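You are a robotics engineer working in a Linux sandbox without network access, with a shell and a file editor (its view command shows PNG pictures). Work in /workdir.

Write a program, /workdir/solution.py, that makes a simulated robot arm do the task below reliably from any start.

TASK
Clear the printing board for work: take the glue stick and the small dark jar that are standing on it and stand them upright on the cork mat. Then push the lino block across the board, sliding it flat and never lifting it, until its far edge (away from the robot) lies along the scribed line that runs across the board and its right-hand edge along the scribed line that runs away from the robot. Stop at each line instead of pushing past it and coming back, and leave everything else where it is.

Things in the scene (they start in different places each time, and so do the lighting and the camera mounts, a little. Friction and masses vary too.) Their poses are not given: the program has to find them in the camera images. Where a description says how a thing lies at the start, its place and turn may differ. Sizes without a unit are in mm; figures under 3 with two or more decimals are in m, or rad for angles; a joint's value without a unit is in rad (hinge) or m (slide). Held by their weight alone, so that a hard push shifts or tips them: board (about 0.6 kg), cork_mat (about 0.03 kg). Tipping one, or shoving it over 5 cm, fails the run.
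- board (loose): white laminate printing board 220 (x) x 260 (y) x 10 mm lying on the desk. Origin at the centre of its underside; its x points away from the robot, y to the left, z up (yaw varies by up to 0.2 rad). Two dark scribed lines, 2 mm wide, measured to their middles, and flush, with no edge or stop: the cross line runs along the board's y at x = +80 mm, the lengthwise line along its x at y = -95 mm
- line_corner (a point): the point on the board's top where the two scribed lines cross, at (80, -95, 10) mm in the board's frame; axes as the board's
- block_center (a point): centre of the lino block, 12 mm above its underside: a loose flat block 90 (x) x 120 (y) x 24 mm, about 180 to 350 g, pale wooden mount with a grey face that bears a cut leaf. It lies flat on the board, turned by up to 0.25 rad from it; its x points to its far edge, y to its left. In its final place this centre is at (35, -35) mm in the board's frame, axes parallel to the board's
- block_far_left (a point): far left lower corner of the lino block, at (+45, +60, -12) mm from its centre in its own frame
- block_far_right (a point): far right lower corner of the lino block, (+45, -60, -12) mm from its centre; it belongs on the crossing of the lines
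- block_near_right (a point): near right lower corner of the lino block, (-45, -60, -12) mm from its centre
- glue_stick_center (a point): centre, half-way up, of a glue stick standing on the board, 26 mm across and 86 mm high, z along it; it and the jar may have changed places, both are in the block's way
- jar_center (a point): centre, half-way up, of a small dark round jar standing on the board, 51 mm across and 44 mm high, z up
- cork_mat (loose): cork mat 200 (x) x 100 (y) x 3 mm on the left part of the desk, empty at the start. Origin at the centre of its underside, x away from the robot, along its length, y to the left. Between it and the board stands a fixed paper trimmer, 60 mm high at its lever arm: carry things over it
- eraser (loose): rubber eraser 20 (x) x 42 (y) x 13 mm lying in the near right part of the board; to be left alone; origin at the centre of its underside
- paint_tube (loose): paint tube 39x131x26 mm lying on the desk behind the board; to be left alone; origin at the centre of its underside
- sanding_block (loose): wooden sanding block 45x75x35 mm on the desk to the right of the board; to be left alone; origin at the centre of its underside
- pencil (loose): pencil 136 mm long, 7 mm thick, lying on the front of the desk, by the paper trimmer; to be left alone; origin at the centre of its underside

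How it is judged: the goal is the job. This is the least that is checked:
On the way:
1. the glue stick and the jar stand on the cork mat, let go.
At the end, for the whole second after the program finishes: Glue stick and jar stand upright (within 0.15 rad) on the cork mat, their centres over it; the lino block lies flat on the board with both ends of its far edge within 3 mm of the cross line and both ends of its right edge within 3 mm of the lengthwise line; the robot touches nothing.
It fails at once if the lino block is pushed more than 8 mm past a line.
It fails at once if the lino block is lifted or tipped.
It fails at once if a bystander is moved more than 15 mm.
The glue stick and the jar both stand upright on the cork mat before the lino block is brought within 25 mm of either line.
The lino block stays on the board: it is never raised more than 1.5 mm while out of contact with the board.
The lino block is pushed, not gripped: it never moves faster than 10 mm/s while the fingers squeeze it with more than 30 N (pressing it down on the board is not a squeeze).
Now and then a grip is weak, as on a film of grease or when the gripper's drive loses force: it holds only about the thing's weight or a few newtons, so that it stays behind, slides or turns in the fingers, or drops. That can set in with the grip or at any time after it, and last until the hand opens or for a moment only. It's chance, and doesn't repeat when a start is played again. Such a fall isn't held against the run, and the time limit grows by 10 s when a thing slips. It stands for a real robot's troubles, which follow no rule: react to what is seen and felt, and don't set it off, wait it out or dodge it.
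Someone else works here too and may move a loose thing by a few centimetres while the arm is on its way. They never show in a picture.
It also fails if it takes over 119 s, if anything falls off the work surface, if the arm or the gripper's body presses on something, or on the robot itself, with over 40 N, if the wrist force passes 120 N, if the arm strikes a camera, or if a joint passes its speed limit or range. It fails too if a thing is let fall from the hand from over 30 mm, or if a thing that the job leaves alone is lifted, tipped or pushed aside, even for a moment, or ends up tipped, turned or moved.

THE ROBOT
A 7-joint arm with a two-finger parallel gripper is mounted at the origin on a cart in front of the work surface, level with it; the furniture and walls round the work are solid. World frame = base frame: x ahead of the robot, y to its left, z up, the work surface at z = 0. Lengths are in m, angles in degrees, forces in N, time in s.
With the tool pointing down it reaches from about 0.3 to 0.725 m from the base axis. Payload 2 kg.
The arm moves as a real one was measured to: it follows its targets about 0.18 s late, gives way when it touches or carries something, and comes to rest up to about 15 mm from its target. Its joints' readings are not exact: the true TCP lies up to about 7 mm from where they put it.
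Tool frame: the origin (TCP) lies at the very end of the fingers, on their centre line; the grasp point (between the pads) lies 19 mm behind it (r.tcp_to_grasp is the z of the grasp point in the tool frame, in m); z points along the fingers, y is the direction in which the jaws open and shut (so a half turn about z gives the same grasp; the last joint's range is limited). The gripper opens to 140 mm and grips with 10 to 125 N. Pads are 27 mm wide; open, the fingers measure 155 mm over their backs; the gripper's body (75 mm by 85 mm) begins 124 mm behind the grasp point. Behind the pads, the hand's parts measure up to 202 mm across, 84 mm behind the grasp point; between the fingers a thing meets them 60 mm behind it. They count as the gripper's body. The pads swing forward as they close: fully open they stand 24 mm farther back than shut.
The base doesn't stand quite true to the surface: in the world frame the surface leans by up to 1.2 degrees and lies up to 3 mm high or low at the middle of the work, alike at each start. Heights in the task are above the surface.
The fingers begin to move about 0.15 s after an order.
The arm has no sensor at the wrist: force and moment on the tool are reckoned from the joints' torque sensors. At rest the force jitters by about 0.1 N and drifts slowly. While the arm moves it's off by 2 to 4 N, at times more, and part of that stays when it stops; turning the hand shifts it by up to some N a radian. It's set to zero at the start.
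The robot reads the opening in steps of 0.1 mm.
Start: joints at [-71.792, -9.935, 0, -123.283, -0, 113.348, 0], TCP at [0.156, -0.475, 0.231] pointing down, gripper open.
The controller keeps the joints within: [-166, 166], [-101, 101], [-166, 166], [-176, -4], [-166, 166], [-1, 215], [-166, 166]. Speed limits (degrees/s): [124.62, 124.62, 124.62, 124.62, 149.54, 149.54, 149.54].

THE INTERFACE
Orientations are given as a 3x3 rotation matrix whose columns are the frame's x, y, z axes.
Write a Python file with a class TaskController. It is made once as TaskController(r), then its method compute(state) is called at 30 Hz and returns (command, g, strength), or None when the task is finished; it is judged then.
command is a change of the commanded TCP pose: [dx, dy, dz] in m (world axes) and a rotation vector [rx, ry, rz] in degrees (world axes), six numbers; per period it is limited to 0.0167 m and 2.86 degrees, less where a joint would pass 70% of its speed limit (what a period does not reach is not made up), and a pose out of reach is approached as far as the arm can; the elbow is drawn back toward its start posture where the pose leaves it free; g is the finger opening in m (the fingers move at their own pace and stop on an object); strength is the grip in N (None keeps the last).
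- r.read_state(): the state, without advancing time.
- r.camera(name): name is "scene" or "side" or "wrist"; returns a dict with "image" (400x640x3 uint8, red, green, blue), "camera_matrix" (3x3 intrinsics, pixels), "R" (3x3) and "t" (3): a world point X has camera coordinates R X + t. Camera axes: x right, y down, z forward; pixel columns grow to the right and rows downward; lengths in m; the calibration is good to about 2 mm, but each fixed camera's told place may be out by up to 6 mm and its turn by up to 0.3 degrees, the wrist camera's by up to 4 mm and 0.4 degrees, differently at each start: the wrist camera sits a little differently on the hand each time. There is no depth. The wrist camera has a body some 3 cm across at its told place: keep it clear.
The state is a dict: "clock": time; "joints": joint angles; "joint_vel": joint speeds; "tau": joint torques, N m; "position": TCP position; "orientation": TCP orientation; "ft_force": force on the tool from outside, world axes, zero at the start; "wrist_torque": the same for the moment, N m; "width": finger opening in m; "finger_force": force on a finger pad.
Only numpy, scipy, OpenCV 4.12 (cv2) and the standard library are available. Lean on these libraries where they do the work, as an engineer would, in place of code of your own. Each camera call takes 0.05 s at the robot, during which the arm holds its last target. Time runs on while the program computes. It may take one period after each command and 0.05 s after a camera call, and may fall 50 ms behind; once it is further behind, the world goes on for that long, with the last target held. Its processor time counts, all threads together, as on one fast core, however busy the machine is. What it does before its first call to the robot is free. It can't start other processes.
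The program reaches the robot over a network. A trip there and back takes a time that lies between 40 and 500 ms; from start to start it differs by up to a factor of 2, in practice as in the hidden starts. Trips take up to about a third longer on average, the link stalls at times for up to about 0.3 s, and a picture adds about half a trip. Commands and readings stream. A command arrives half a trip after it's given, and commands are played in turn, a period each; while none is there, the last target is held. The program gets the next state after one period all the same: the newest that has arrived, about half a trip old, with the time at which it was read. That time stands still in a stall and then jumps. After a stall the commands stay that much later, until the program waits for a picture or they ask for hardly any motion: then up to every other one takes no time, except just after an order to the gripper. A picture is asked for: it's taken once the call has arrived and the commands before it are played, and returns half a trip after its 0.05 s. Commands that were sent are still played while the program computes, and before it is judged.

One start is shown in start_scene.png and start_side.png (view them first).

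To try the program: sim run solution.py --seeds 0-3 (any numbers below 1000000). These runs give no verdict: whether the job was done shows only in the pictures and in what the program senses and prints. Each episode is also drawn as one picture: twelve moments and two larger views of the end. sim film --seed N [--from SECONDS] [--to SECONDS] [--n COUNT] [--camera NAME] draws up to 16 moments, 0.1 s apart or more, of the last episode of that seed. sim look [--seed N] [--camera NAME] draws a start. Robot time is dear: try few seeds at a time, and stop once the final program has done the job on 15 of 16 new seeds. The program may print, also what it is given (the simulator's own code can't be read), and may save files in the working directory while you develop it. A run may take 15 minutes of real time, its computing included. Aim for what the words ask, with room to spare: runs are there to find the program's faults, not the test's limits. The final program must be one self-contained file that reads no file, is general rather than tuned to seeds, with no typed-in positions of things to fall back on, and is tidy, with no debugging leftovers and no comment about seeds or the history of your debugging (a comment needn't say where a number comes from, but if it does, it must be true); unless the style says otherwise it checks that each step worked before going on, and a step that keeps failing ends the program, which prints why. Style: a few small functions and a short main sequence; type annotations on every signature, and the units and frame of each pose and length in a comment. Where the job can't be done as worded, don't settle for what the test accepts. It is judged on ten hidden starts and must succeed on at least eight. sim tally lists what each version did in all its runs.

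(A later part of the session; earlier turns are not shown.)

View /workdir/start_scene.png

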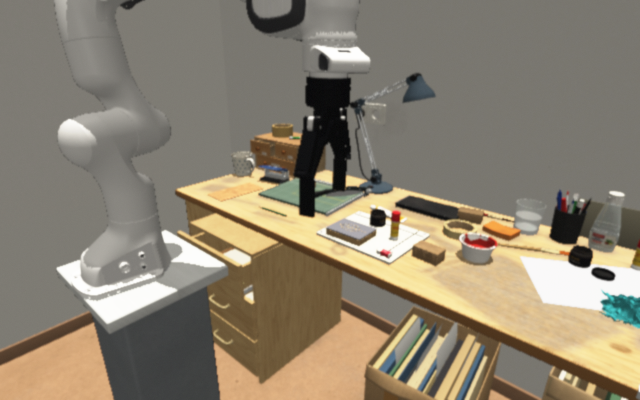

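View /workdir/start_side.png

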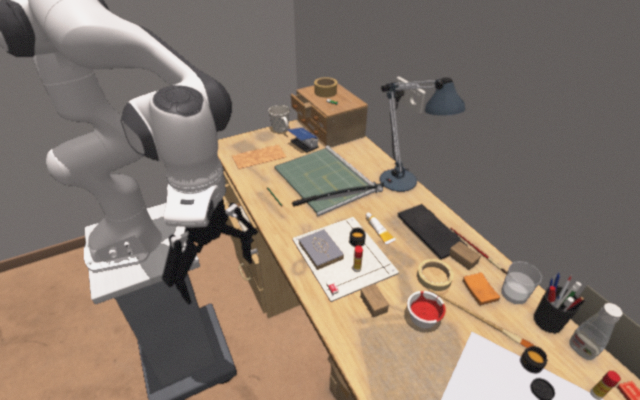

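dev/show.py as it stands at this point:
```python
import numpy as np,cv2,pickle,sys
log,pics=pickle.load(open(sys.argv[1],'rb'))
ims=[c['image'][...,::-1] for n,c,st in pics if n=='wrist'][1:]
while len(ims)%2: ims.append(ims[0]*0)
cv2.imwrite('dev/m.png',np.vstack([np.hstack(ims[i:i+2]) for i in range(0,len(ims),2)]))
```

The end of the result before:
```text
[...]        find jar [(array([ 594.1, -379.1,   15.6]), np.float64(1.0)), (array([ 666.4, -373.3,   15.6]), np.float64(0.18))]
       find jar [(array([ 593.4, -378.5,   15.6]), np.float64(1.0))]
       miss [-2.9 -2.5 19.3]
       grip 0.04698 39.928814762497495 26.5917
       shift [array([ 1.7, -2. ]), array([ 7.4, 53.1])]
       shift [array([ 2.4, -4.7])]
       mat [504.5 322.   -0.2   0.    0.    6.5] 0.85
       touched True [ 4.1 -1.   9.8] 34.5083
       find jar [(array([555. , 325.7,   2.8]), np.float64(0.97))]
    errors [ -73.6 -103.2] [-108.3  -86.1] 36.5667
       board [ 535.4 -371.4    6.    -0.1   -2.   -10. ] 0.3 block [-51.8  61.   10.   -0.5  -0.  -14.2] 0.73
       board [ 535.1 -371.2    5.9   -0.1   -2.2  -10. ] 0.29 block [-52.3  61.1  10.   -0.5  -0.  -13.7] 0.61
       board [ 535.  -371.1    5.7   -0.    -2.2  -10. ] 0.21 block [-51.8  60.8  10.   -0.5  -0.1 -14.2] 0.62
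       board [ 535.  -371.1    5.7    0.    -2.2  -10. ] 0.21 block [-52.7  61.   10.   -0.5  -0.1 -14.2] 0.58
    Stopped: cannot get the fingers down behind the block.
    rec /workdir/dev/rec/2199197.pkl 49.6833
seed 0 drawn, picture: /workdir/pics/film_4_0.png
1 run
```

View /workdir/pics/film_4_0.png

```bash
cd /workdir; cat > dev/show.py <<'E'
import numpy as np,cv2,pickle,sys
log,pics=pickle.load(open('dev/rec/%s.pkl'%sys.argv[1],'rb'))
a,b=(float(sys.argv[2]),float(sys.argv[3])) if len(sys.argv)>2 else (0,999)
ims=[]
for i,(n,c,st) in enumerate(pics):
    if st and a<=st['clock']<=b:
        im=c['image'][...,::-1].copy();cv2.putText(im,'%d t=%.1f'%(i,st['clock']),(5,20),0,.7,(255,255,255),2);ims.append(im)
while len(ims)%3: ims.append(ims[0]*0)
cv2.imwrite('dev/m.png',np.vstack([np.hstack(ims[i:i+3]) for i in range(0,len(ims),3)]))
E
cat > dev/lg.py <<'E'
import numpy as np,pickle,sys
from scipy.spatial.transform import Rotation as Ro
np.set_printoptions(suppress=True,linewidth=190,precision=1)
log,pics=pickle.load(open('dev/rec/%s.pkl'%sys.argv[1],'rb'))
for l in [l for l in log if float(sys.argv[2])<=l['clock']<=float(sys.argv[3])][::int(sys.argv[4])]:
    g=l['goal'];G=Ro.from_euler('ZY',g[3:]).as_matrix()@np.diag([1,-1,-1])
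    print('%.2f'%l['clock'],g[:3]*1e3,'err',(l['position']-g[:3])*1e3,Ro.from_matrix(l['orientation']@G.T).as_rotvec(degrees=True),'trim',l['trim'][:3]*1e3,'F',l['ft_force'],'w %.1f ff %.0f q7 %.0f'%(l['width']*1e3,l['finger_force'],l['joints'][6]))
E
python3 dev/show.py 2199197 5 45; python3 dev/lg.py 2199197 14 19 4;  python3 dev/lg.py 2199197 31 46 4
```

View /workdir/dev/m.png

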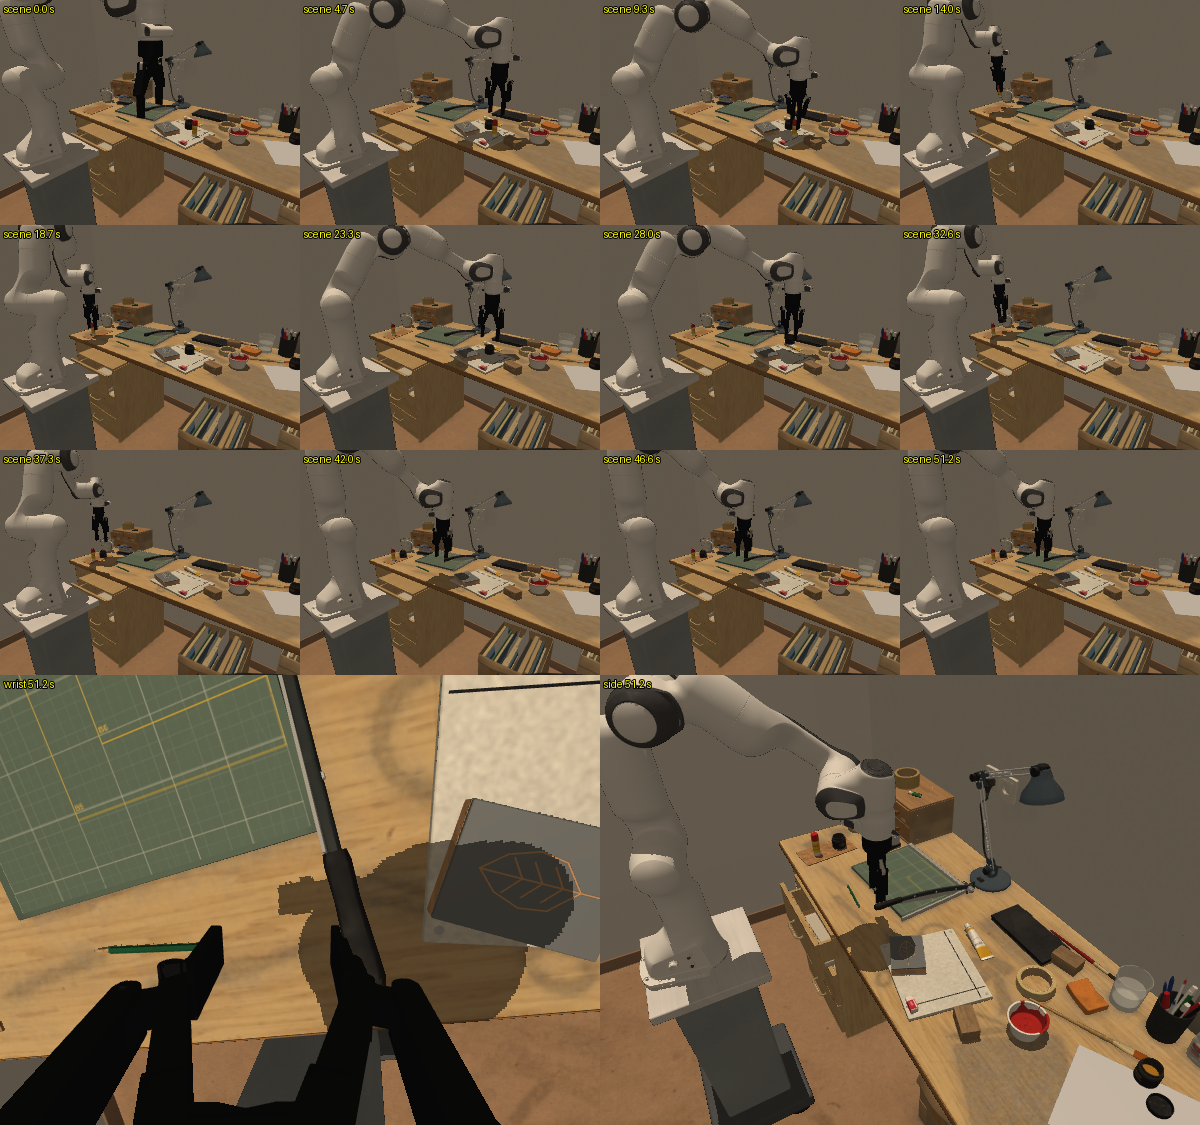

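```text
14.01 [493.6 319.8 125. ] err [38.3  1.7 -0.9] [ 0.5 -0.1  0.5] trim [1.9 0.1 0.3] F [-5.7 -1.2 -1.1] w 24.5 ff 40 q7 29
14.15 [470.7 318.2 125. ] err [61.3  2.6 -1.3] [ 0.3 -0.2  0.4] trim [2.  0.1 0.5] F [-5.7 -1.1 -1. ] w 24.5 ff 40 q7 29
14.28 [462.1 317.6 125. ] err [67.8  4.8 -2.1] [ 0.1 -0.1  0.6] trim [2.  0.2 0.7] F [-4.7 -1.8 -0.7] w 24.5 ff 40 q7 29
14.42 [461.4 317.5 125. ] err [53.6  7.2 -4.8] [-0.4  0.4  0.8] trim [ 1.9 -0.1  1.1] F [-3.2 -2.4 -0.9] w 24.5 ff 40 q7 29
14.55 [461.4 317.5 122.2] err [30.4  8.4 -2.4] [-0.8  1.   1. ] trim [ 1.6 -0.2  1.1] F [-6.8 -2.3 -2.1] w 24.5 ff 40 q7 30
14.68 [461.4 317.5 111.2] err [14.9  7.4 11.1] [-1.1  0.9  1. ] trim [ 1.5 -1.   1.5] F [-4.7 -0.  -2.7] w 24.5 ff 40 q7 31
14.82 [461.4 317.5  95.9] err [ 8.8  3.8 29.1] [-1.3  0.6  0.9] trim [ 1.5 -1.5  1.6] F [-5.1 -1.8 -1.2] w 24.5 ff 40 q7 31
14.94 [461.4 317.5  80.4] err [ 8.8  0.8 43.8] [-1.3  0.5  0.5] trim [ 1.6 -1.7  1.7] F [-4.3 -1.9 -0.9] w 24.5 ff 40 q7 31
15.08 [461.4 317.5  65.1] err [ 9.  -1.9 52.5] [-1.1  0.2  0.3] trim [ 1.6 -1.5  2.2] F [-5.5 -1.9  0.4] w 24.5 ff 40 q7 31
15.21 [461.4 317.5  54.1] err [ 7.6 -3.8 53.1] [-1.   0.   0.2] trim [ 0.7 -1.1  2.2] F [-5.4 -3.   1.5] w 24.5 ff 40 q7 31
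15.35 [461.4 317.5  51.3] err [ 6.1 -4.6 40.1] [-0.7 -0.   0.2] trim [-0.1 -0.6  2.2] F [-5.1 -2.3 -1.8] w 24.5 ff 40 q7 31
15.47 [461.4 317.5  51.3] err [ 5.1 -4.5 25. ] [-0.5  0.   0.2] trim [-0.8 -0.1  2.3] F [-6.7 -2.3 -0.9] w 24.5 ff 40 q7 31
15.60 [461.4 317.5  51.3] err [ 4.3 -4.2 11.4] [-0.3  0.1  0.2] trim [-1.3  0.5  2.3] F [-4.2 -2.5 -1.5] w 24.5 ff 40 q7 31
15.74 [461.4 317.5  51.2] err [ 3.5 -3.8  2.7] [-0.3  0.2  0.2] trim [-1.8  0.9  2.3] F [-3.  -0.9 -1.3] w 24.5 ff 40 q7 31
15.88 [461.4 317.5  50.1] err [ 3.6 -3.3  2.6] [-0.3  0.1  0.2] trim [-2.2  1.4  2.3] F [-4.5 -0.5 -1.3] w 24.5 ff 40 q7 31
16.02 [461.4 317.5  48.1] err [ 3.6 -2.3  4.5] [-0.3  0.   0.2] trim [-2.6  1.7  2.3] F [-4.6  0.  -1.3] w 24.5 ff 40 q7 31
16.15 [461.4 317.5  46.2] err [ 3.4 -1.5  6.4] [-0.2  0.   0.2] trim [-3.1  1.9  2.3] F [-4.9 -0.3 -1.6] w 24.5 ff 40 q7 31
16.27 [461.4 317.5  44.2] err [ 3.3 -0.9  8.3] [-0.2 -0.   0.2] trim [-3.5  2.   2.3] F [-4.7 -0.3 -0.8] w 24.5 ff 40 q7 31
16.40 [461.4 317.5  42.2] err [ 3.  -0.6  9.6] [-0.1 -0.1  0.1] trim [-3.8  2.1  2.3] F [-5.8 -1.  -1. ] w 24.5 ff 40 q7 31
16.53 [461.4 317.5  40.3] err [ 2.3 -0.6 10.4] [-0.1 -0.1  0.1] trim [-4.1  2.2  2.3] F [-4.4 -0.9 -1.3] w 24.5 ff 40 q7 31
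16.68 [461.4 317.5  38.3] err [ 1.4 -0.8 10.8] [-0.1 -0.1  0. ] trim [-4.4  2.3  2.3] F [-5.1 -0.3 -1.8] w 24.5 ff 40 q7 31
16.79 [461.4 317.5  36.3] err [ 1.  -0.9 11.9] [-0.1 -0.1  0. ] trim [-4.5  2.4  2.3] F [-5.  -0.7 -2.6] w 24.5 ff 40 q7 31
16.95 [461.4 317.5  34.3] err [ 0.5 -1.  12.2] [-0.1 -0.2 -0. ] trim [-4.6  2.5  2.3] F [-4.4 -2.1 -2. ] w 24.5 ff 40 q7 31
17.07 [461.4 317.5  32.4] err [ 0.4 -0.9 12.7] [-0.  -0.2 -0.1] trim [-4.6  2.6  2.3] F [-4.5 -1.7  3.1] w 24.5 ff 40 q7 31
17.20 [461.4 317.5  45. ] err [ 0.4 -1.  -0. ] [-0.  -0.2 -0.1] trim [-4.7  2.7  2.3] F [-5.2 -2.2  4.1] w 24.5 ff 40 q7 31
17.35 [461.4 317.5  45. ] err [ 0.5 -1.  -0.1] [-0.1 -0.2 -0.2] trim [-4.7  2.8  2.3] F [-5.4 -2.8  4.9] w 24.5 ff 41 q7 31
17.48 [461.4 317.5  45. ] err [ 0.7 -0.9 -0.1] [-0.1 -0.2 -0.2] trim [-4.8  2.9  2.3] F [-6.  -3.7  5.5] w 24.5 ff 41 q7 31
17.61 [461.4 317.5  45. ] err [ 0.6 -0.7  0.1] [-0.  -0.2 -0.3] trim [-4.9  3.   2.3] F [-5.5 -2.6 -0.6] w 24.5 ff 40 q7 31
17.74 [461.4 317.5  45. ] err [ 0.6 -0.7  0.1] [-0.  -0.2 -0.4] trim [-4.9  3.1  2.3] F [-5.7 -2.5  0. ] w 24.5 ff 40 q7 31
17.88 [461.4 317.5  45. ] err [ 0.6 -0.7  0.1] [-0.  -0.2 -0.5] trim [-5.   3.2  2.3] F [-5.6 -2.3 -0.2] w 24.5 ff 40 q7 31
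18.02 [461.4 317.5  45. ] err [ 0.1 -0.1  0.1] [ 0.  -0.2 -0.5] trim [-5.1  3.3  2.3] F [-5.  -2.2 -0.9] w 55.1 ff 0 q7 31
18.15 [461.4 317.5  46.5] err [-0.3  0.5 -1.4] [ 0.1 -0.2 -0.5] trim [-5.   3.2  2.3] F [-4.3 -1.9 -0.8] w 60.0 ff 0 q7 31
18.28 [461.4 317.5  55.4] err [ -0.4   0.6 -10.4] [ 0.1 -0.2 -0.5] trim [-5.   3.2  2.3] F [-4.3 -2.1 -1. ] w 60.0 ff 0 q7 31
18.42 [461.4 317.5  70.4] err [ -0.5   0.6 -25.4] [ 0.1 -0.2 -0.6] trim [-4.9  3.1  2.3] F [-4.6 -2.7 -1. ] w 60.0 ff 0 q7 31
18.55 [461.4 317.5  86. ] err [ -0.5   0.6 -41. ] [ 0.  -0.2 -0.6] trim [-4.9  3.   2.3] F [-4.4 -2.5 -0.6] w 60.0 ff 0 q7 31
18.68 [461.4 317.5 101.6] err [  0.    0.9 -55.5] [ 0.1 -0.3 -0.7] trim [-4.9  2.9  2.3] F [-5.6 -1.6 -1.3] w 60.0 ff 0 q7 31
18.82 [461.4 317.5 114.4] err [  0.8   1.  -61.1] [ 0.2 -0.5 -0.7] trim [-4.9  2.8  2.2] F [-5.4 -1.7 -2.8] w 60.0 ff 0 q7 31
18.94 [461.4 317.5 119. ] err [  1.2   0.8 -52.1] [ 0.2 -0.6 -0.8] trim [-5.1  2.7  2.2] F [-3.7 -2.7 -2.4] w 60.0 ff 0 q7 31
31.01 [549.2 327.5 103.2] err [ -8.6 -23.    0.7] [ 1.  -0.1  0.7] trim [ 0.2 -0.1 -0.1] F [-3.6 -1.3 -1.8] w 46.8 ff 50 q7 25
31.77 [550.1 327.5 103.2] err [-3.7 -1.4 -2.2] [0.6 0.  0.3] trim [ 0.5 -0.1  0.2] F [-5.6 -1.4 -1.5] w 46.8 ff 50 q7 27
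31.91 [552.3 327.6 103.2] err [-6.1 -1.  -2.2] [0.6 0.  0.3] trim [ 0.9 -0.1  0.4] F [-4.9 -2.1 -1.3] w 46.8 ff 50 q7 27
32.04 [553.6 327.6 103.2] err [-7.1 -1.5 -2.1] [ 0.5 -0.   0.3] trim [ 1.2 -0.1  0.7] F [-5.  -1.4 -1. ] w 46.8 ff 50 q7 27
32.17 [553.7 327.6 103. ] err [-6.1 -2.2 -1.6] [ 0.3 -0.1  0.2] trim [ 1.5 -0.   0.9] F [-5.6 -2.2 -0.7] w 46.8 ff 50 q7 27
32.31 [553.7 327.6  98.5] err [-4.  -2.8  3.3] [ 0.2 -0.2  0.2] trim [ 1.5 -0.   1.1] F [-5.2 -1.2 -1.2] w 46.8 ff 50 q7 27
32.43 [553.7 327.6  86. ] err [-1.9 -3.2 16. ] [ 0.  -0.2  0.1] trim [1.3 0.  1.2] F [-5.2 -1.1 -2.1] w 46.8 ff 50 q7 27
32.58 [553.7 327.6  70.8] err [-0.4 -3.6 31.1] [-0.1 -0.3  0. ] trim [1.4 0.4 1.3] F [-5.4 -2.3 -2.1] w 46.8 ff 50 q7 27
32.70 [553.7 327.6  55.6] err [-0.3 -4.2 44.6] [-0.3 -0.3  0. ] trim [1.4 0.9 1.3] F [-5.2 -2.  -0.6] w 46.8 ff 50 q7 27
32.84 [553.7 327.6  40.9] err [-2.  -5.4 52. ] [-0.7  0.2  0.1] trim [1.6 1.5 1.2] F [-7.6 -1.6  0.4] w 46.8 ff 50 q7 27
32.98 [553.7 327.6  32.2] err [-1.7 -4.8 47.9] [-0.8  0.4  0.1] trim [1.8 2.1 1.2] F [-5.5 -1.8  1.1] w 46.8 ff 50 q7 27
33.11 [553.7 327.6  30.8] err [-0.3 -3.4 33.2] [-0.8  0.6  0.1] trim [1.9 2.6 1.2] F [-5.3 -1.3 -0.2] w 46.8 ff 50 q7 27
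33.23 [553.7 327.6  30.8] err [ 0.9 -2.3 18.9] [-0.8  0.6  0.1] trim [1.8 2.9 1.1] F [-4.6 -2.5 -1.8] w 46.8 ff 50 q7 27
33.38 [553.7 327.6  30.8] err [ 2.1 -1.2  4.3] [-0.8  0.7  0.1] trim [1.6 3.1 1.1] F [-3.6 -0.  -1. ] w 46.8 ff 50 q7 27
33.51 [553.7 327.6  30.6] err [ 3.6 -1.1  2.3] [-0.8  0.5  0.1] trim [1.3 3.2 1. ] F [-6.2 -1.7  1.8] w 46.8 ff 51 q7 27
33.62 [553.7 327.6  29.1] err [ 3.7 -1.   3.8] [-0.8  0.4  0.1] trim [0.8 3.4 0.9] F [-6.1 -2.3  2.1] w 46.8 ff 51 q7 27
33.77 [553.7 327.6  27.1] err [ 3.8 -1.   5.8] [-0.9  0.4  0. ] trim [0.4 3.5 0.9] F [-6.3 -2.3  2.2] w 46.8 ff 51 q7 27
33.91 [553.7 327.6  25.1] err [ 3.9 -1.   7.8] [-0.9  0.4 -0.1] trim [-0.1  3.6  0.9] F [-6.5 -3.2  3.1] w 46.8 ff 51 q7 27
34.03 [553.7 327.6  23.1] err [ 4.  -1.   9.8] [-0.8  0.3 -0.2] trim [-0.6  3.7  0.8] F [-7.2 -3.5  3.9] w 46.8 ff 51 q7 27
34.17 [553.7 327.6  21.1] err [ 4.1 -0.9 11.7] [-0.8  0.3 -0.3] trim [-1.1  3.8  0.7] F [-7.3 -3.6  5.5] w 46.8 ff 51 q7 27
34.31 [553.7 327.6  19.1] err [ 4.1 -0.9 13.7] [-0.8  0.3 -0.4] trim [-1.6  3.9  0.6] F [-7.3 -4.   6.5] w 46.8 ff 51 q7 27
34.42 [553.7 327.6  17.1] err [ 4.1 -1.  15.6] [-0.7  0.2 -0.5] trim [-2.   4.1  0.4] F [-6.8 -4.8  7.3] w 46.8 ff 51 q7 27
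34.58 [553.7 327.6  32.6] err [ 4.1 -1.  -0. ] [-0.6  0.1 -0.6] trim [-2.5  4.2  0.3] F [-7.1 -5.   9.2] w 46.8 ff 51 q7 27
34.71 [553.7 327.6  32.6] err [ 4.  -1.1 -0.1] [-0.5 -0.  -0.7] trim [-3.   4.3  0.4] F [-7.3 -4.4 10.9] w 46.8 ff 51 q7 27
34.84 [553.7 327.6  32.6] err [ 4.  -1.   0.2] [-0.5 -0.1 -0.8] trim [-3.5  4.4  0.4] F [-6.6 -3.8  4. ] w 46.8 ff 51 q7 27
34.97 [553.7 327.6  32.6] err [3.8 1.3 0.6] [-0.2 -0.2 -0.9] trim [-4.   4.4  0.3] F [-3.7 -2.2 -0.3] w 46.8 ff 50 q7 27
35.10 [553.7 327.6  32.6] err [3.9 2.5 0.5] [-0.1 -0.3 -0.9] trim [-4.4  4.1  0.2] F [-4.1 -2.2  0.3] w 46.8 ff 51 q7 27
35.24 [553.7 327.6  32.6] err [3.8 2.7 0.3] [-0.  -0.3 -1. ] trim [-4.9  3.8  0.2] F [-4.1 -2.  -1. ] w 54.7 ff 0 q7 27
35.38 [553.7 327.6  32.7] err [ 2.8  3.7 -0.9] [ 0.1 -0.3 -0.9] trim [-5.3  3.4  0.2] F [-4.4 -2.4 -1.5] w 84.4 ff 0 q7 27
35.50 [553.7 327.6  35.5] err [ 2.   4.  -4.4] [ 0.2 -0.2 -0.9] trim [-5.6  2.9  0.4] F [-4.5 -2.8 -1.2] w 85.0 ff 0 q7 27
35.64 [553.7 327.6  46.6] err [  1.7   3.9 -15.9] [ 0.2 -0.2 -0.8] trim [-5.8  2.4  0.6] F [-4.3 -2.8 -1.3] w 85.0 ff 0 q7 27
35.77 [553.7 327.6  62. ] err [  1.6   3.5 -31.6] [ 0.2 -0.2 -0.6] trim [-6.   2.   0.8] F [-5. -3. -1.] w 85.0 ff 0 q7 26
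35.90 [553.7 327.6  77.7] err [  2.    3.4 -46.7] [ 0.2 -0.2 -0.6] trim [-6.2  1.6  1.1] F [-5.8 -3.  -0.7] w 85.0 ff 0 q7 26
36.03 [553.7 327.6  93.3] err [  4.1   4.1 -57. ] [ 0.4 -0.6 -0.5] trim [-6.6  1.1  1.1] F [-4.3 -2.8  0.7] w 85.0 ff 0 q7 26
36.17 [553.7 327.6 108.4] err [  4.8   3.7 -58.7] [ 0.5 -0.9 -0.4] trim [-7.1  0.7  1.2] F [-2.4 -1.5  0.2] w 85.0 ff 0 q7 26
36.31 [553.7 327.6 117.3] err [  3.5   2.3 -50.6] [ 0.5 -1.  -0.3] trim [-7.6  0.3  1.2] F [-5.9 -0.5 -2.4] w 85.0 ff 0 q7 26
36.43 [553.7 327.6 118.8] err [  1.5   0.7 -35.8] [ 0.5 -1.  -0.3] trim [-7.9  0.1  1.2] F [-6.7 -1.7 -1.9] w 85.0 ff 0 q7 26
36.57 [553.7 327.6 118.8] err [ -0.8  -1.  -19.8] [ 0.4 -0.9 -0.3] trim [-7.9  0.2  1.2] F [-5.3 -1.5 -0. ] w 85.0 ff 0 q7 25
37.12 [553.4 326.  118.7] err [-3.7 -1.6 -1.7] [ 0.1 -0.6  0.4] trim [-7.4  0.5  1.3] F [-3.9 -1.5 -0.8] w 85.0 ff 0 q7 25
37.24 [551.3 317.1 118.1] err [-1.7  7.2 -1.1] [ 0.1 -0.6  3.2] trim [-7.   0.5  1.5] F [-4.1 -1.9 -0.6] w 85.0 ff 0 q7 25
37.38 [546.5 296.7 116.8] err [ 3.  27.5  0.1] [ 0.1 -0.6  9.7] trim [-6.6  0.6  1.7] F [-3.7 -2.3 -0.4] w 84.1 ff 0 q7 25
37.51 [539.7 267.6 114.9] err [ 9.7 56.   1.9] [ 0.  -0.5 18.9] trim [-6.2  0.6  1.9] F [-4.  -2.  -0.3] w 69.6 ff 0 q7 25
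37.65 [532.3 235.8 112.8] err [18.7 83.7  3.8] [ 0.2 -0.4 28. ] trim [-5.9  0.6  2.1] F [-6.  -1.2  0.3] w 69.6 ff 0 q7 25
37.78 [524.9 203.9 110.7] err [ 28.3 102.4   4.4] [ 0.2 -0.  33.7] trim [-5.4  0.6  2. ] F [-4.6 -0.4 -1. ] w 69.6 ff 0 q7 28
37.91 [517.4 171.9 108.7] err [ 32.8 110.5   4.4] [-0.1  0.7 36.7] trim [-4.4  0.5  1.7] F [-5.1  0.9 -1.1] w 69.6 ff 0 q7 33
38.04 [510.  140.  106.6] err [ 35.2 110.5   5.3] [-0.3  1.2 37.6] trim [-3.6  0.4  1.3] F [-4.   0.8  0.1] w 69.6 ff 0 q7 40
38.18 [502.5 108.1 104.5] err [ 36.1 105.8   6.5] [-0.4  1.4 37.1] trim [-2.9  0.3  1.1] F [-2.7 -1.2  0.4] w 69.6 ff 0 q7 48
38.32 [495.1  76.2 102.4] err [ 36.  104.3   6.9] [-0.3  1.4 37. ] trim [-2.4  0.3  0.9] F [-1.8  3.1 -0.2] w 69.6 ff 0 q7 55
38.45 [487.6  44.2 100.3] err [ 35.1 104.1   6.3] [-0.2  1.5 36.8] trim [-1.9  0.2  0.7] F [-2.8  0.9 -2.5] w 69.6 ff 0 q7 63
38.58 [480.2  12.3  98.3] err [ 34.1 104.7   5.6] [ 0.1  1.5 36.6] trim [-1.6  0.2  0.6] F [-1.7  1.2 -0.4] w 69.6 ff 0 q7 70
38.72 [472.7 -19.6  96.2] err [ 33.3 105.5   5. ] [ 0.5  1.5 36.4] trim [-1.3  0.2  0.5] F [ 0.1  0.7 -0.2] w 69.6 ff 0 q7 77
38.85 [465.3 -51.5  94.1] err [ 32.6 106.6   4.6] [ 0.9  1.4 36.2] trim [-1.   0.1  0.4] F [ 0.2  0.3 -1.4] w 69.6 ff 0 q7 84
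38.98 [457.8 -83.5  92. ] err [ 32.  106.8   4.3] [ 1.1  1.3 36. ] trim [-0.9  0.1  0.3] F [ 0.4  2.2 -1.2] w 69.6 ff 0 q7 91
39.11 [ 450.4 -115.4   89.9] err [ 31.9 108.6   4.3] [ 1.1  1.2 36.6] trim [-0.7  0.1  0.3] F [ 0.1  2.3 -1.4] w 69.6 ff 0 q7 97
39.24 [ 442.9 -147.3   87.9] err [ 31.3 108.3   4.2] [ 1.2  1.1 36.6] trim [-0.6  0.1  0.2] F [ 0.2 -0.4 -0.2] w 69.6 ff 0 q7 104
39.38 [ 435.5 -179.2   85.8] err [ 30.7 108.3   4.1] [ 1.2  1.  36.6] trim [-0.5  0.1  0.2] F [2.2 0.3 0.3] w 69.6 ff 0 q7 110
39.50 [ 428.  -211.2   83.7] err [ 30.6 110.3   4.2] [ 1.2  0.9 37.2] trim [-0.4  0.   0.1] F [ 1.4 -0.5 -0.9] w 69.6 ff 0 q7 116
39.65 [ 420.8 -242.3   81.7] err [ 34.1 118.8   5.6] [ 1.9 -0.2 36.4] trim [-0.3  0.   0.1] F [ 9.1 14.9 -2.8] w 69.6 ff 8 q7 123
39.78 [ 414.8 -267.8   80. ] err [ 46.1 145.5   7.8] [ 2.3 -1.7 36.2] trim [-0.2  0.   0.1] F [17.7 26.5 -6.6] w 69.6 ff 14 q7 129
39.92 [ 411.5 -282.2   79.1] err [ 56.5 160.7   9.6] [ 3.2 -3.4 31.9] trim [-0.2  0.   0.1] F [24.  38.  -6.7] w 69.5 ff 20 q7 136
40.05 [ 410.4 -286.7   78.8] err [ 65.  165.   11.4] [ 4.6 -4.8 24.1] trim [-0.2  0.   0.1] F [28.9 47.8 -9. ] w 69.5 ff 24 q7 142
40.18 [ 410.3 -287.    78.8] err [ 71.7 164.6  12.7] [ 6.3 -5.4 15.7] trim [-0.1  0.   0.1] F [29.3 55.4 -3.5] w 69.5 ff 28 q7 148
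40.32 [ 410.3 -287.    78.8] err [ 74.9 164.6  13.8] [ 7.7 -5.3 10.5] trim [-3.8 -1.7 -0.3] F [29.4 57.  -5. ] w 69.5 ff 30 q7 151
40.44 [ 410.3 -287.    78.8] err [ 76.3 164.8  14.4] [ 8.5 -5.1  8.4] trim [-9.  -4.8 -0.9] F [29.1 59.1 -2.7] w 69.5 ff 30 q7 153
40.58 [ 410.3 -287.    78.8] err [ 76.9 164.9  14.7] [ 8.9 -5.   7.4] trim [-14.3  -8.   -1.6] F [30.3 59.9 -2.8] w 69.5 ff 30 q7 153
41.18 [ 410.4 -287.    78.6] err [ 76.7 164.6  14.6] [ 8.6 -4.9  7.6] trim [-20.  -14.4  -2.5] F [29.4 63.1  0.3] w 69.3 ff 32 q7 153
41.29 [ 410.7 -287.1   74.5] err [ 76.4 164.7  18.6] [ 8.6 -4.9  7.6] trim [-20.  -20.   -3.6] F [29.3 63.   0.5] w 69.3 ff 32 q7 153
41.45 [ 411.4 -287.4   64.5] err [ 75.7 165.   28.7] [ 8.6 -4.9  7.7] trim [-20.  -20.   -4.9] F [29.7 63.3  0.7] w 69.3 ff 32 q7 153
41.58 [ 411.8 -287.6   58.6] err [ 75.3 165.   34.5] [ 8.6 -4.9  7.7] trim [-20.  -20.   -6.5] F [30.2 66.5  0.1] w 69.3 ff 34 q7 153
41.71 [ 411.8 -287.7   58. ] err [ 75.2 165.   35. ] [ 8.6 -4.9  7.7] trim [-20.  -20.   -8.2] F [28.9 67.1  3.8] w 69.3 ff 34 q7 153
41.85 [ 411.8 -287.7   56. ] err [ 75.3 165.   36.8] [ 8.6 -4.9  7.6] trim [-20.  -20.   -9.9] F [26.1 67.3 11.3] w 69.3 ff 35 q7 154
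41.96 [ 411.8 -287.7   92.1] err [ 75.5 165.1   0.6] [ 8.6 -4.9  7.3] trim [-20.  -20.   -9.9] F [26.2 66.2 14.5] w 69.3 ff 35 q7 154
42.11 [ 411.8 -287.7   88.7] err [ 76.  165.2   3.9] [ 8.5 -4.9  6.5] trim [-20.  -20.   -9.9] F [27.  64.4 15. ] w 69.3 ff 35 q7 155
42.25 [ 411.8 -287.7   83.4] err [ 76.8 165.6   9.9] [ 8.6 -4.8  5.6] trim [-20.  -20.   -9.9] F [31.8 59.1 -3.7] w 69.3 ff 31 q7 156
42.38 [ 411.8 -287.7   79.2] err [ 77.1 165.7  14.3] [ 8.8 -4.3  4.8] trim [-20. -20. -10.] F [31.3 58.2 -3.9] w 69.3 ff 31 q7 156
42.50 [ 411.8 -287.7   78.1] err [ 77.5 165.6  15.5] [ 9. -4.  4.] trim [-20. -20. -10.] F [31.2 59.   0. ] w 69.3 ff 32 q7 157
42.65 [ 411.8 -287.7   78.1] err [ 78.1 165.7  15.5] [ 9.1 -3.8  3. ] trim [-20.  -20.  -10.1] F [31.4 59.8  2.5] w 69.3 ff 32 q7 158
42.76 [ 411.8 -287.7   78.1] err [ 78.5 165.7  15.5] [ 9.1 -3.8  2.4] trim [-20.  -20.  -10.2] F [31.7 60.3  3.9] w 69.3 ff 32 q7 159
42.91 [ 411.8 -287.7   78.1] err [ 79.  165.7  15.5] [ 9.1 -3.7  1.7] trim [-20.  -20.  -10.3] F [31.8 61.2  4.3] w 69.3 ff 32 q7 160
43.05 [ 411.8 -287.7   78.1] err [ 79.4 165.7  15.5] [ 9.1 -3.7  1.1] trim [-20.  -20.  -10.4] F [31.3 60.8  4.6] w 69.3 ff 32 q7 160
43.65 [ 411.8 -287.6   76.8] err [ 80.1 165.7  16.8] [ 9.1 -3.6  0.2] trim [-20.  -20.  -10.5] F [30.7 61.9  4.5] w 69.3 ff 33 q7 161
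43.79 [ 411.7 -287.5   69.2] err [ 80.3 165.6  24.4] [ 9.1 -3.6  0.1] trim [-20.  -20.  -10.7] F [30.7 61.8  4.6] w 69.3 ff 33 q7 161
43.88 [ 411.5 -287.4   60.1] err [ 80.4 165.5  33.5] [ 9.1 -3.6  0.1] trim [-20.  -20.  -11.2] F [30.9 61.7  4.5] w 69.3 ff 33 q7 161
44.05 [ 411.5 -287.4   57.6] err [ 80.5 165.4  35.9] [ 9.1 -3.6  0.1] trim [-20.  -20.  -12.3] F [30.7 61.4  6.7] w 69.3 ff 33 q7 161
44.18 [ 411.5 -287.4   57.1] err [ 80.5 165.4  36.3] [ 9.1 -3.6  0. ] trim [-20. -20. -14.] F [30.4 61.9  7.9] w 69.3 ff 33 q7 161
44.33 [ 411.5 -287.4   52.7] err [ 80.6 165.3  40.5] [ 9.1 -3.6 -0.2] trim [-20.  -20.  -15.8] F [27.2 63.4 14.8] w 69.3 ff 35 q7 162
44.46 [ 411.5 -287.4   92.9] err [ 80.8 165.3   0.3] [ 9.1 -3.6 -0.4] trim [-20.  -20.  -16.3] F [26.  63.6 17. ] w 69.3 ff 35 q7 162
44.58 [ 411.5 -287.4   90.1] err [ 80.9 165.3   3. ] [ 9.1 -3.6 -0.5] trim [-20.  -20.  -16.3] F [25.4 63.8 18.4] w 69.3 ff 35 q7 162
44.73 [ 411.5 -287.4   84.7] err [ 81.  165.3   8.3] [ 9.1 -3.6 -0.6] trim [-20.  -20.  -16.3] F [23.8 64.6 22.2] w 69.3 ff 36 q7 162
44.86 [ 411.5 -287.4   79.7] err [ 81.2 165.5  13.9] [ 9.1 -3.6 -0.7] trim [-20.  -20.  -16.3] F [28.  60.5  5.2] w 69.3 ff 33 q7 162
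44.99 [ 411.5 -287.4   77.7] err [ 81.2 165.5  16.1] [ 9.1 -3.6 -0.7] trim [-20.  -20.  -16.3] F [31.  59.6 -0.2] w 69.3 ff 32 q7 162
45.12 [ 411.5 -287.4   77.6] err [ 81.1 165.5  16.1] [ 9.1 -3.6 -0.7] trim [-20.  -20.  -16.4] F [30.7 59.7  2.6] w 69.3 ff 32 q7 162
45.26 [ 411.5 -287.4   77.6] err [ 81.  165.5  15.9] [ 9.1 -3.5 -0.7] trim [-20.  -20.  -16.5] F [30.5 60.   5.4] w 69.3 ff 33 q7 162
45.35 [ 411.5 -287.4   77.6] err [ 81.  165.5  15.9] [ 9.1 -3.5 -0.7] trim [-20.  -20.  -16.5] F [30.1 60.2  6.5] w 69.3 ff 33 q7 162
45.52 [ 411.5 -287.4   77.6] err [ 81.  165.5  15.9] [ 9.1 -3.5 -0.7] trim [-20.  -20.  -16.5] F [29.9 60.3  6.8] w 69.3 ff 33 q7 162
```

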